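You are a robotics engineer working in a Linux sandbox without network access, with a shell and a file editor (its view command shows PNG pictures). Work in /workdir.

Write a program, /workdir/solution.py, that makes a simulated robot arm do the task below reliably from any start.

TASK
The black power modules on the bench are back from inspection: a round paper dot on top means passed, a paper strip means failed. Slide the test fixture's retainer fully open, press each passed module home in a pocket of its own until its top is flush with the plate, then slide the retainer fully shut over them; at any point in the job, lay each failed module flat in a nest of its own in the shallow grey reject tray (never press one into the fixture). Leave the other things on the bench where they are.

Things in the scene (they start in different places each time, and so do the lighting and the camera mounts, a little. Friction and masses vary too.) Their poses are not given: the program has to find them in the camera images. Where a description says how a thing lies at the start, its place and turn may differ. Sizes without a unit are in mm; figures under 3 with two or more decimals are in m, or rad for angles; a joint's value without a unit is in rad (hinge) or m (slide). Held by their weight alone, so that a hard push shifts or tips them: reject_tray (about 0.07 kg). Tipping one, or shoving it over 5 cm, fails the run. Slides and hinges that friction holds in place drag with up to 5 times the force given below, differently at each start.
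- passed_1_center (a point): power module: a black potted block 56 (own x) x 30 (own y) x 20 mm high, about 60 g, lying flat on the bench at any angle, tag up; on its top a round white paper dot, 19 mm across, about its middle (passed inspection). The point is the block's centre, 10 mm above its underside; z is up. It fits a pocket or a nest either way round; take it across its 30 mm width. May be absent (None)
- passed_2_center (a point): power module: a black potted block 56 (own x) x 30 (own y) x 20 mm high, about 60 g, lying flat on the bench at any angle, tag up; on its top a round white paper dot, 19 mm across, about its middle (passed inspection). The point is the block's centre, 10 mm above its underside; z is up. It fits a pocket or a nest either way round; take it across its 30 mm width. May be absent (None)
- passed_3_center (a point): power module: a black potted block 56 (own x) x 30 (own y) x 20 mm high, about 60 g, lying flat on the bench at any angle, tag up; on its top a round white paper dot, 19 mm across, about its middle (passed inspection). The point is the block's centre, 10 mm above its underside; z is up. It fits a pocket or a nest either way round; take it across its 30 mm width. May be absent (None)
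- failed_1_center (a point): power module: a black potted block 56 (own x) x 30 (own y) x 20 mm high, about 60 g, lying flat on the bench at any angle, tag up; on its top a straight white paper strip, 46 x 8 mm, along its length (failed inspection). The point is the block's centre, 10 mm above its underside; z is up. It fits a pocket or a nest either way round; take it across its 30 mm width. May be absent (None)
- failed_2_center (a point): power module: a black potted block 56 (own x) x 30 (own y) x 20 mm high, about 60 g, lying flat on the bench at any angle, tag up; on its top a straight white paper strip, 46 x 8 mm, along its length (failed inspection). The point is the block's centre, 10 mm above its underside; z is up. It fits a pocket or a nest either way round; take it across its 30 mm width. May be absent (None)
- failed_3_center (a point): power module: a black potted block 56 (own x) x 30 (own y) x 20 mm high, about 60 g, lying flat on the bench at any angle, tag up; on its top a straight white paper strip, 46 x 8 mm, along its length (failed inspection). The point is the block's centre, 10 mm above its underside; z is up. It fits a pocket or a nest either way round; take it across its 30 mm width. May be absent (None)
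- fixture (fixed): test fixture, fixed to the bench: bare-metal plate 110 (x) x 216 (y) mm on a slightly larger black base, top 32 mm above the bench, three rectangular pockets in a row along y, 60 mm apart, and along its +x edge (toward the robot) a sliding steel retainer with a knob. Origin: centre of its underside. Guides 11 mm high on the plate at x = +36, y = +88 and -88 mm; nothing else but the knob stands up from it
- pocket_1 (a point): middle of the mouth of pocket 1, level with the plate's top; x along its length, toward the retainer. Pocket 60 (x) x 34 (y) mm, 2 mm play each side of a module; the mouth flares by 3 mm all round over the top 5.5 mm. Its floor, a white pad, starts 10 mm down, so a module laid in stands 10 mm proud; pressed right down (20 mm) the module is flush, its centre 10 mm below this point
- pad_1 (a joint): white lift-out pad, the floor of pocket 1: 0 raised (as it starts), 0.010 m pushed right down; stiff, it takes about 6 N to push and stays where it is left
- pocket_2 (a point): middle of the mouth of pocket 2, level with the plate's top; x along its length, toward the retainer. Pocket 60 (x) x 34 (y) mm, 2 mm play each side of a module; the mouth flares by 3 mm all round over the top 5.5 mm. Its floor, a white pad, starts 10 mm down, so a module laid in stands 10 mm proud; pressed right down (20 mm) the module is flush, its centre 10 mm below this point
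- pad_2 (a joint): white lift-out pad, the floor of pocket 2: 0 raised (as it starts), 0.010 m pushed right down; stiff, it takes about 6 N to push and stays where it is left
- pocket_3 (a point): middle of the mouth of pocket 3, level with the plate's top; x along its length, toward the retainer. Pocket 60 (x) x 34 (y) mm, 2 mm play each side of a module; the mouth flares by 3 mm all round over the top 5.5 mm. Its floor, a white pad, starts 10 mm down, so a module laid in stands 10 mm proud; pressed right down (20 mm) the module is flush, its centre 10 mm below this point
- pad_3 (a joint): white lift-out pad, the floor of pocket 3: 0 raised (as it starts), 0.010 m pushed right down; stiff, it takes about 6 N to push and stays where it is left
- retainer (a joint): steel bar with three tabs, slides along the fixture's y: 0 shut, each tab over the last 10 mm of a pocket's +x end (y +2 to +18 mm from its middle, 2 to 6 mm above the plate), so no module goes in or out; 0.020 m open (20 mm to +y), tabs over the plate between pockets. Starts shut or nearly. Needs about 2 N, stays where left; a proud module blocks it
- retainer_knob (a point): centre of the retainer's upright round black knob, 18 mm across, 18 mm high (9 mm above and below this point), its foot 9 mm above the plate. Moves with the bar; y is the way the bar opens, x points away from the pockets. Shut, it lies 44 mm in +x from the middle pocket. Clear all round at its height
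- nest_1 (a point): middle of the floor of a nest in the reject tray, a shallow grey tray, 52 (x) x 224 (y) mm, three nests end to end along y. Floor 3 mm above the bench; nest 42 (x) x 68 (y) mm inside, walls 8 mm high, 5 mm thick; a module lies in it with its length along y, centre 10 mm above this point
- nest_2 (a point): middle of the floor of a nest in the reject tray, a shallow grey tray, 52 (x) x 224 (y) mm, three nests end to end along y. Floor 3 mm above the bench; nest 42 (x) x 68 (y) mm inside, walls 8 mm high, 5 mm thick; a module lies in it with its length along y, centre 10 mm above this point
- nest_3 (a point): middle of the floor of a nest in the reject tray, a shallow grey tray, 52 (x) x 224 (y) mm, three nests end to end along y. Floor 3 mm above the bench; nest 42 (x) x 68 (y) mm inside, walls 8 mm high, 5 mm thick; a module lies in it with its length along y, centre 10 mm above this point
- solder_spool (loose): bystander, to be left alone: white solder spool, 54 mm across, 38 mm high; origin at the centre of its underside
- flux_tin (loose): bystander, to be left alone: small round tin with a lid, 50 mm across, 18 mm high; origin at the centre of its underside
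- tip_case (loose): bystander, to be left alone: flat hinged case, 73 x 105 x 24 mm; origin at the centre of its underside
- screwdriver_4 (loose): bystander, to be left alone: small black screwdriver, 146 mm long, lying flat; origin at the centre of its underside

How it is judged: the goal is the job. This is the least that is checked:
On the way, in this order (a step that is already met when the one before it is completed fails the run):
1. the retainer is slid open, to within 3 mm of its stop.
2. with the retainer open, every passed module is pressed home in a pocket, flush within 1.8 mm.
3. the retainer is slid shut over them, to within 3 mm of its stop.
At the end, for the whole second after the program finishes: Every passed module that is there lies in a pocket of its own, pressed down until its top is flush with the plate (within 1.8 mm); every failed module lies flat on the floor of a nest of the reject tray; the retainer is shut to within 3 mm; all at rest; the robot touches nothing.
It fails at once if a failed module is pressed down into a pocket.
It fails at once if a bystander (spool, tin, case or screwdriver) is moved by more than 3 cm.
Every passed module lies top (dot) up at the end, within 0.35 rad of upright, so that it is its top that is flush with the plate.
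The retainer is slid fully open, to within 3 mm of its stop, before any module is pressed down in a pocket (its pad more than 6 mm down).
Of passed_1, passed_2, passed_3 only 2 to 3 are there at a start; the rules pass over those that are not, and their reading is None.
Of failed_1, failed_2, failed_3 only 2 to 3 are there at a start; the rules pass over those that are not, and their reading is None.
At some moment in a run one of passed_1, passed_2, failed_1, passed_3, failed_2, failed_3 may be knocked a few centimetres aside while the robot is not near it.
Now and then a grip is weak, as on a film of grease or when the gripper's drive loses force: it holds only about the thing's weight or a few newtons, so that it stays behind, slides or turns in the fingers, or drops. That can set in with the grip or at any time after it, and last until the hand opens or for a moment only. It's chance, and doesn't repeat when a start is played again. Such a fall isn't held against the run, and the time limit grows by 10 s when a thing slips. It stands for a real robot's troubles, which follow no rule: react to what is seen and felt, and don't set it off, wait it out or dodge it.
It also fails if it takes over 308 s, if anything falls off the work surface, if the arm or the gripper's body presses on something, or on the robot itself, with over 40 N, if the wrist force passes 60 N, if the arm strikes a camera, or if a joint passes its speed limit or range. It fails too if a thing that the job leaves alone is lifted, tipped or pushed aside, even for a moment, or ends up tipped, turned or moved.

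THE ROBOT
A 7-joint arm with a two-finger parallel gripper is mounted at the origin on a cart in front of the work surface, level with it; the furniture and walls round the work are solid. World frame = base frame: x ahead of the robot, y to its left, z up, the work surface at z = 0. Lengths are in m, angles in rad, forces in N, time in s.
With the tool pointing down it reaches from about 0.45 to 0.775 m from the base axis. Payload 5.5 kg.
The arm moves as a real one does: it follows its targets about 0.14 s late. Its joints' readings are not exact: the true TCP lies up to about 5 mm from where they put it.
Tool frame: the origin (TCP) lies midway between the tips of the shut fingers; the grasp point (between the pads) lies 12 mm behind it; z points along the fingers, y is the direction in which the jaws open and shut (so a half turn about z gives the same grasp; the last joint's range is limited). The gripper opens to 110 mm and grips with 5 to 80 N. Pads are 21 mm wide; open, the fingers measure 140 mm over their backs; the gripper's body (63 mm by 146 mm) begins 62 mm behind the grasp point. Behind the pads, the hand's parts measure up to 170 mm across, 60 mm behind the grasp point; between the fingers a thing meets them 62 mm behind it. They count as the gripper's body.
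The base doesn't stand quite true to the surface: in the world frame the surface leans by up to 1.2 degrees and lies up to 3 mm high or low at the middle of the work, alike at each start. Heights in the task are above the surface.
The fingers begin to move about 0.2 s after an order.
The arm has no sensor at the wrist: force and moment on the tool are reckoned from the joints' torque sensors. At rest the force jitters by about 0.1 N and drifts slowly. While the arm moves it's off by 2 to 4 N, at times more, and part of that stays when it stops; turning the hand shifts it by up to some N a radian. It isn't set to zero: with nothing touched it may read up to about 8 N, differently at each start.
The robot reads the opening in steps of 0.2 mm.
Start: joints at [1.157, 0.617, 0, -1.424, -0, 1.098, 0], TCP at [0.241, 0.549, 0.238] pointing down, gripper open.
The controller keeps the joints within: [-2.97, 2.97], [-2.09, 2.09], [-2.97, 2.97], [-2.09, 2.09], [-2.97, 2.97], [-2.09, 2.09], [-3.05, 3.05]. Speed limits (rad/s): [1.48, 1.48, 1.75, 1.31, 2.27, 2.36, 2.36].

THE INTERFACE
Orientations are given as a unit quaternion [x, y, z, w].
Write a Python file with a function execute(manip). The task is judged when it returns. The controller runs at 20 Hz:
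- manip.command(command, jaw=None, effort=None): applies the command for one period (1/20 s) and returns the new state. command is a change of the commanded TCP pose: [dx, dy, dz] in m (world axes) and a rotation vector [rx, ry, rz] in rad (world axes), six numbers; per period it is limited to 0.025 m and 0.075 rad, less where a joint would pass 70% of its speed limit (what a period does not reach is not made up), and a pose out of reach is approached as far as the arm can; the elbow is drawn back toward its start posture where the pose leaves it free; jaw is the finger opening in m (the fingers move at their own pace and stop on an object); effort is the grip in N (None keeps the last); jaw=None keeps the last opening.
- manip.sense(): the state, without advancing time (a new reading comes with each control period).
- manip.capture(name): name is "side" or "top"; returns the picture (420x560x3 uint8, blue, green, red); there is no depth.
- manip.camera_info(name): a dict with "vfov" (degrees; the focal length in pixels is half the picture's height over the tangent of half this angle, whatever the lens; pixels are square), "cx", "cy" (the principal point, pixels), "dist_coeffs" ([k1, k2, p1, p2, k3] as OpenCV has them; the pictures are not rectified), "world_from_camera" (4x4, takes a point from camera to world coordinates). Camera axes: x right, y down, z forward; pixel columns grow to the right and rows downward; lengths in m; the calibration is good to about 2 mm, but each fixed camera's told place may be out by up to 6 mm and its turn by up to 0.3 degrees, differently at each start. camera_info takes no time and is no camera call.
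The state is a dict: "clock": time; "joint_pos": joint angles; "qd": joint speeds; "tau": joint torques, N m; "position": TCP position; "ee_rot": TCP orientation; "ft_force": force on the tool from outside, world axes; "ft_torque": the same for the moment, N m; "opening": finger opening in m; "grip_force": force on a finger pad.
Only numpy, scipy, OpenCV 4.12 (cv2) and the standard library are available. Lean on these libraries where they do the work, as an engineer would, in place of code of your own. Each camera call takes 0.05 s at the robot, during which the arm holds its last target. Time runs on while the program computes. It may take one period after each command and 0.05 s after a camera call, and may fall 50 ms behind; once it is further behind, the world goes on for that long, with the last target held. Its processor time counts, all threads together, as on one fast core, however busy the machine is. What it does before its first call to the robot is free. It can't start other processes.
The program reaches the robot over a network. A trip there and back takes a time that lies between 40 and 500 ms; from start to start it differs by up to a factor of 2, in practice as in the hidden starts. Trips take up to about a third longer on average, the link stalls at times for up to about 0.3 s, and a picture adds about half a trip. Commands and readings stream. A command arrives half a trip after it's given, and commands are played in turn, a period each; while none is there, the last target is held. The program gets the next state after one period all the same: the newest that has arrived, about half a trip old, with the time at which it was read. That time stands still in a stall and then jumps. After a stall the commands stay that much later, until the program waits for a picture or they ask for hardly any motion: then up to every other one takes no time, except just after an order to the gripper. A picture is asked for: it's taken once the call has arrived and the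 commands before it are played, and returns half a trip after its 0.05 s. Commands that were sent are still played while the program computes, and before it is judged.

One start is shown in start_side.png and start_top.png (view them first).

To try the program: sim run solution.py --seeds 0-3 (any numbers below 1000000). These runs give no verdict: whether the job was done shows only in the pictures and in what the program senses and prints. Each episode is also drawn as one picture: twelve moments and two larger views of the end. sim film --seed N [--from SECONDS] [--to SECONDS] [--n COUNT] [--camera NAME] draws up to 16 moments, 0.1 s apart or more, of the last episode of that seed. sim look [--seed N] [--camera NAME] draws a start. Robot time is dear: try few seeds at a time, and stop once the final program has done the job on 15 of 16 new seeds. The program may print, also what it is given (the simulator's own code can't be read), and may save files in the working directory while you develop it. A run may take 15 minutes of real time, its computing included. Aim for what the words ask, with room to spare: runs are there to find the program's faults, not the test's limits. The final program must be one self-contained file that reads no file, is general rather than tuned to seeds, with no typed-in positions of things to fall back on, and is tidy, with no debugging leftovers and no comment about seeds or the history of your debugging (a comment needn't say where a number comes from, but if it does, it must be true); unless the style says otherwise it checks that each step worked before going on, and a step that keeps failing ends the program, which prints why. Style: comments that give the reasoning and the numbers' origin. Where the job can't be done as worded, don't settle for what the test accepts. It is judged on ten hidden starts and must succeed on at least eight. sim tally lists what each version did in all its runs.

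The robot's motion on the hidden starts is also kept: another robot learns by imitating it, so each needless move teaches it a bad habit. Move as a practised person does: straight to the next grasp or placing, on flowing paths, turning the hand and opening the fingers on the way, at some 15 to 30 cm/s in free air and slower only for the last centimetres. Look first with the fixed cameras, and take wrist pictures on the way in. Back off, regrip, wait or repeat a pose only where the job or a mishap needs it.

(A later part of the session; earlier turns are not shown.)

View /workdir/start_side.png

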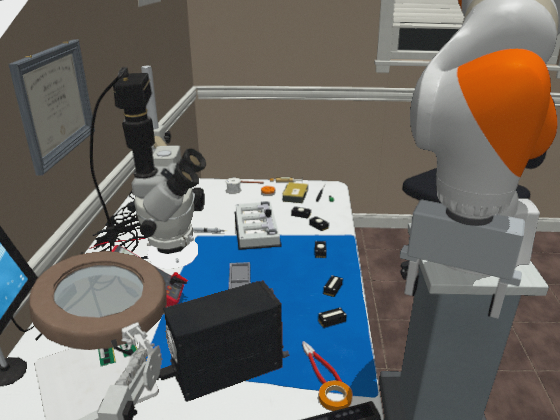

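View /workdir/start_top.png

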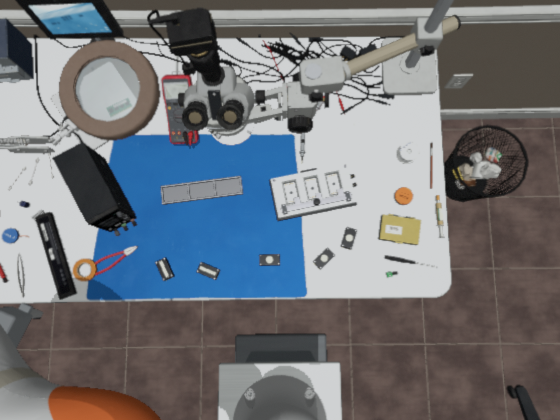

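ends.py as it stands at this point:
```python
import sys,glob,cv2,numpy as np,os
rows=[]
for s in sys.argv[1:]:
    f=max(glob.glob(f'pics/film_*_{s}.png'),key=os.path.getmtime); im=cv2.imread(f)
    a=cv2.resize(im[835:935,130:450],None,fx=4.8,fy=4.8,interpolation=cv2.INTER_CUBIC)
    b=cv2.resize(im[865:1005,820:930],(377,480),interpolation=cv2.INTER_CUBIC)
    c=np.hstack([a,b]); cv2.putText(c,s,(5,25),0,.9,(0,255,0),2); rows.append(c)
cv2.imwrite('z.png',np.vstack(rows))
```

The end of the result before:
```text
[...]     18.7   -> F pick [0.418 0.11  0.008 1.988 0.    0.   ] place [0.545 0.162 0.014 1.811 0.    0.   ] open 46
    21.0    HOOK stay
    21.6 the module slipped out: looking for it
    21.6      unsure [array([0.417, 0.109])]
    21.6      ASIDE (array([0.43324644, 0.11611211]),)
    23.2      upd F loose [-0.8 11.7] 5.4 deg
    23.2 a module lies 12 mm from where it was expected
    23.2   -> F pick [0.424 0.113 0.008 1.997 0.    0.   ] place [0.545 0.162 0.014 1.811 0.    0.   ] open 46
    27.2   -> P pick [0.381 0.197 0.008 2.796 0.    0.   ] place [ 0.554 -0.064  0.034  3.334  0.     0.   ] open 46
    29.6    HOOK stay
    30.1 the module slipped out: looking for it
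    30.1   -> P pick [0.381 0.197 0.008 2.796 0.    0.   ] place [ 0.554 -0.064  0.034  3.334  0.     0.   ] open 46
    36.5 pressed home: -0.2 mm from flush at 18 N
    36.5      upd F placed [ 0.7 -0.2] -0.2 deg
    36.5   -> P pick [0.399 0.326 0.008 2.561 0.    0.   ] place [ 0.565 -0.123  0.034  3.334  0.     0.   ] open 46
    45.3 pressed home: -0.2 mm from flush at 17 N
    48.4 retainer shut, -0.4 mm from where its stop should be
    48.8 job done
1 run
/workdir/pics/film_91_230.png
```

```bash
cd /workdir && cp solution.py v_g.py; sim run solution.py --seeds 250-253 | tee val1.txt | grep -v drawn; python3 ends.py 250 251 252 253
```

View /workdir/z.png

```text
seed 250: ran (49.55 s, 0.24 s of it while the program computed)
  peaks (forces smoothed over 0.04 s; joint_speed as a share of its limit): {'wrist_N': 25.92, 'joint_speed': 0.56}
  printed:
    found 3 passed and 3 failed modules
    retainer open; the camera was off by -1.3, 3.8 mm
    pressed home: -0.5 mm from flush at 18 N
    pressed home: -0.6 mm from flush at 17 N
    pressed home: -0.5 mm from flush at 14 N
    retainer shut, -0.6 mm from where its stop should be
    job done
seed 251: ran (54.16 s, 0.38 s of it while the program computed)
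  peaks (forces smoothed over 0.04 s; joint_speed as a share of its limit): {'wrist_N': 26.76, 'joint_speed': 0.56}
  printed:
    found 3 passed and 3 failed modules
    retainer open; the camera was off by 0.2, 3.1 mm
    pressed home: -0.3 mm from flush at 17 N
    the module stayed behind: taking it again
    pressed home: -0.3 mm from flush at 18 N
    pressed home: -0.1 mm from flush at 19 N
    retainer shut, -0.7 mm from where its stop should be
    a module lies 14 mm from where it was expected
    job done
seed 252: ran (46.78 s, 0.28 s of it while the program computed)
  peaks (forces smoothed over 0.04 s; joint_speed as a share of its limit): {'wrist_N': 28.97, 'joint_speed': 0.56}
  printed:
    found 3 passed and 3 failed modules
    retainer open; the camera was off by -4.0, -1.5 mm
    a module lies 53 mm from where it was expected
    pressed home: -0.1 mm from flush at 19 N
    pressed home: -0.2 mm from flush at 17 N
    pressed home: -0.0 mm from flush at 17 N
    retainer shut, -0.6 mm from where its stop should be
    job done
seed 253: ran (40.62 s, 0.38 s of it while the program computed)
  peaks (forces smoothed over 0.04 s; joint_speed as a share of its limit): {'wrist_N': 29.11, 'joint_speed': 0.57}
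  printed:
    found 3 passed and 2 failed modules
    retainer open; the camera was off by -5.0, -7.1 mm
    pressed home: -0.0 mm from flush at 16 N
    pressed home: -0.0 mm from flush at 21 N
    pressed home: -0.3 mm from flush at 18 N
    retainer shut, -0.5 mm from where its stop should be
    job done
4 run
```

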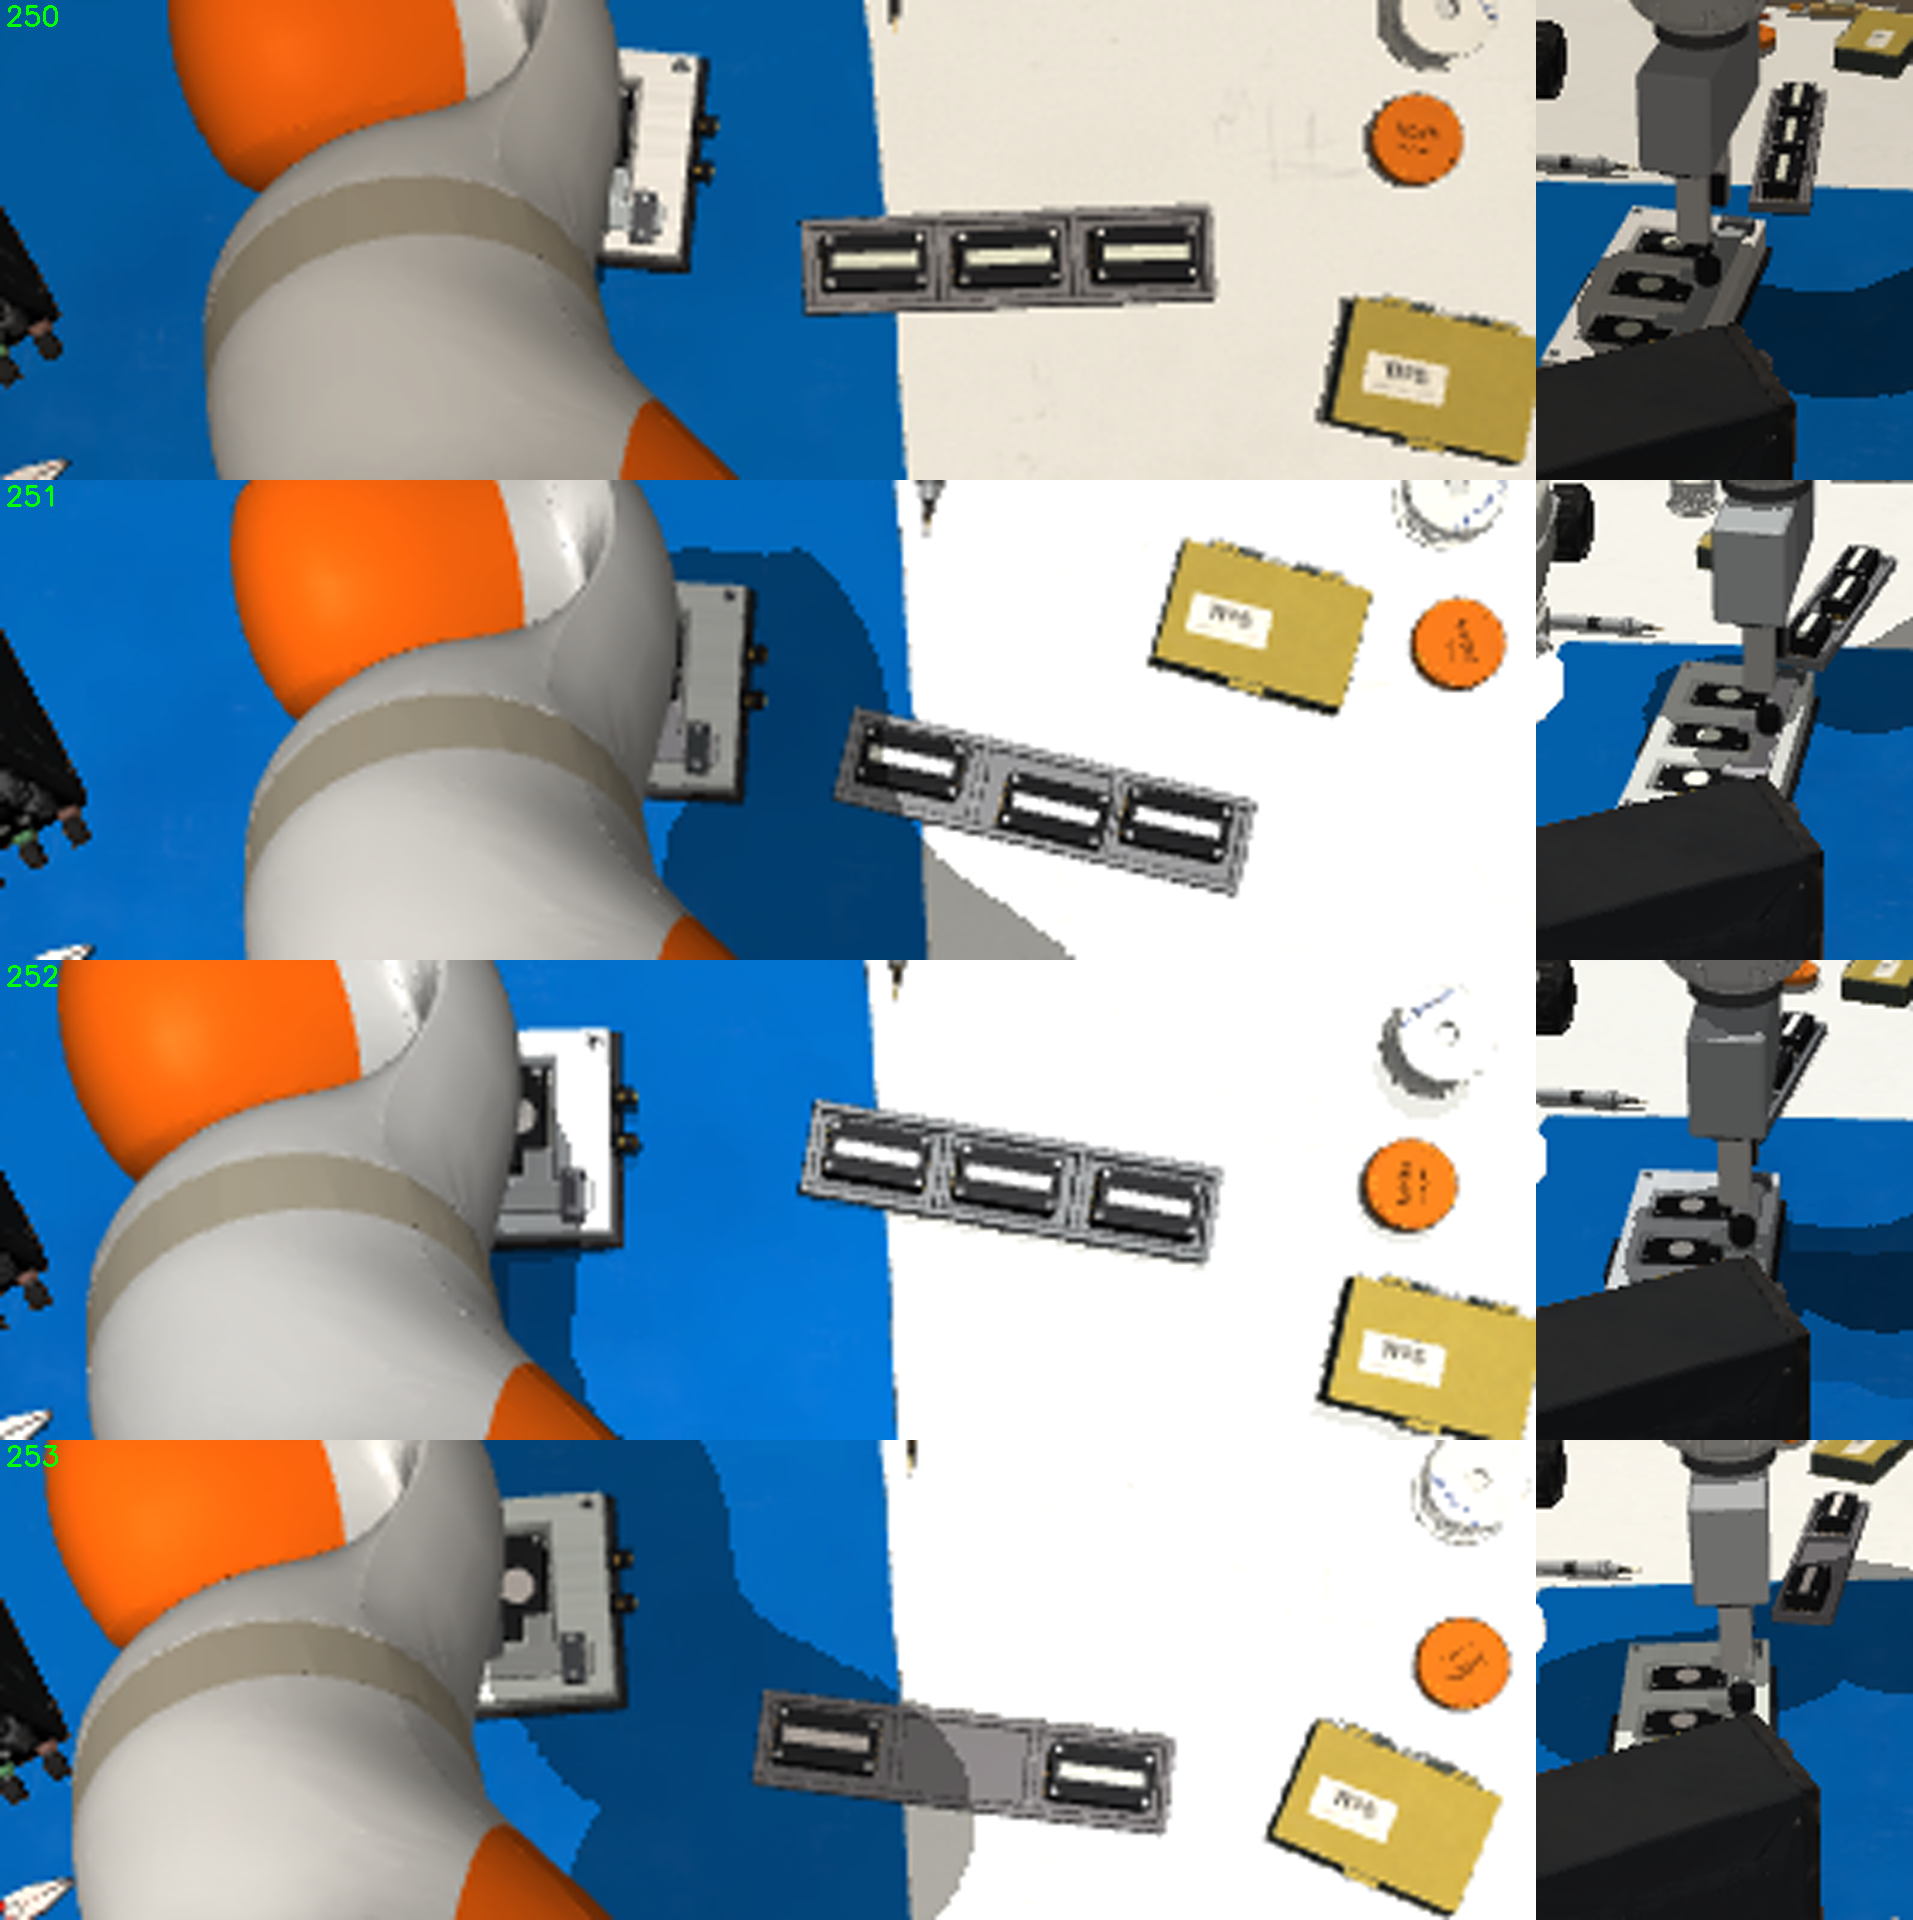

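```bash
cd /workdir && sim run solution.py --seeds 254-257 | tee val2.txt | grep -v drawn; python3 ends.py 254 255 256 257; python3 - <<'P'
import cv2,glob,os,numpy as np
im=cv2.imread(max(glob.glob('pics/film_*_251.png'),key=os.path.getmtime))
a=cv2.resize(im[877:927,298:398],None,fx=10,fy=10,interpolation=cv2.INTER_CUBIC)
b=cv2.resize(im[875:925,885:935],None,fx=10,fy=10,interpolation=cv2.INTER_CUBIC)
cv2.imwrite('a.png',(255*(np.hstack([a,b])/255.)**.7).astype('u1'))
P
```

View /workdir/z.png

View /workdir/a.png

```text
seed 254: ran (43.77 s, 0.36 s of it while the program computed)
  peaks (forces smoothed over 0.04 s; joint_speed as a share of its limit): {'wrist_N': 29.49, 'joint_speed': 0.57}
  printed:
    found 2 passed and 3 failed modules
    retainer open; the camera was off by 7.4, 0.8 mm
    pressed home: -0.4 mm from flush at 18 N
    pressed home: -0.1 mm from flush at 18 N
    retainer shut, -0.7 mm from where its stop should be
    job done
seed 255: ran (55.99 s, 0.71 s of it while the program computed)
  peaks (forces smoothed over 0.04 s; joint_speed as a share of its limit): {'wrist_N': 27.19, 'joint_speed': 0.57}
  printed:
    found 3 passed and 3 failed modules
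    retainer open; the camera was off by 1.7, -2.9 mm
    the module stayed behind: taking it again
    the module stayed behind: taking it again
    pressed home: -0.2 mm from flush at 17 N
    pressed home: -0.2 mm from flush at 19 N
    pressed home: -0.1 mm from flush at 19 N
    a module lies 6 mm from where it was expected
    retainer shut, -0.5 mm from where its stop should be
    job done
seed 256: ran (48.24 s, 0.68 s of it while the program computed)
  peaks (forces smoothed over 0.04 s; joint_speed as a share of its limit): {'wrist_N': 24.94, 'joint_speed': 0.57}
  printed:
    found 3 passed and 2 failed modules
    retainer open; the camera was off by 1.3, -0.2 mm
    pressed home: -0.6 mm from flush at 18 N
    pressed home: -0.7 mm from flush at 19 N
    pressed home: -0.6 mm from flush at 19 N
    retainer shut, -0.7 mm from where its stop should be
    job done
seed 257: ran (54.49 s, 0.59 s of it while the program computed)
  peaks (forces smoothed over 0.04 s; joint_speed as a share of its limit): {'wrist_N': 28.81, 'joint_speed': 0.57}
  printed:
    found 3 passed and 3 failed modules
    retainer open; the camera was off by -5.5, 3.3 mm
    pressed home: -0.1 mm from flush at 13 N
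    a module lies 11 mm from where it was expected
    pressed home: -0.1 mm from flush at 19 N
    pressed home: -0.1 mm from flush at 17 N
    retainer shut, -0.6 mm from where its stop should be
    job done
4 run
```

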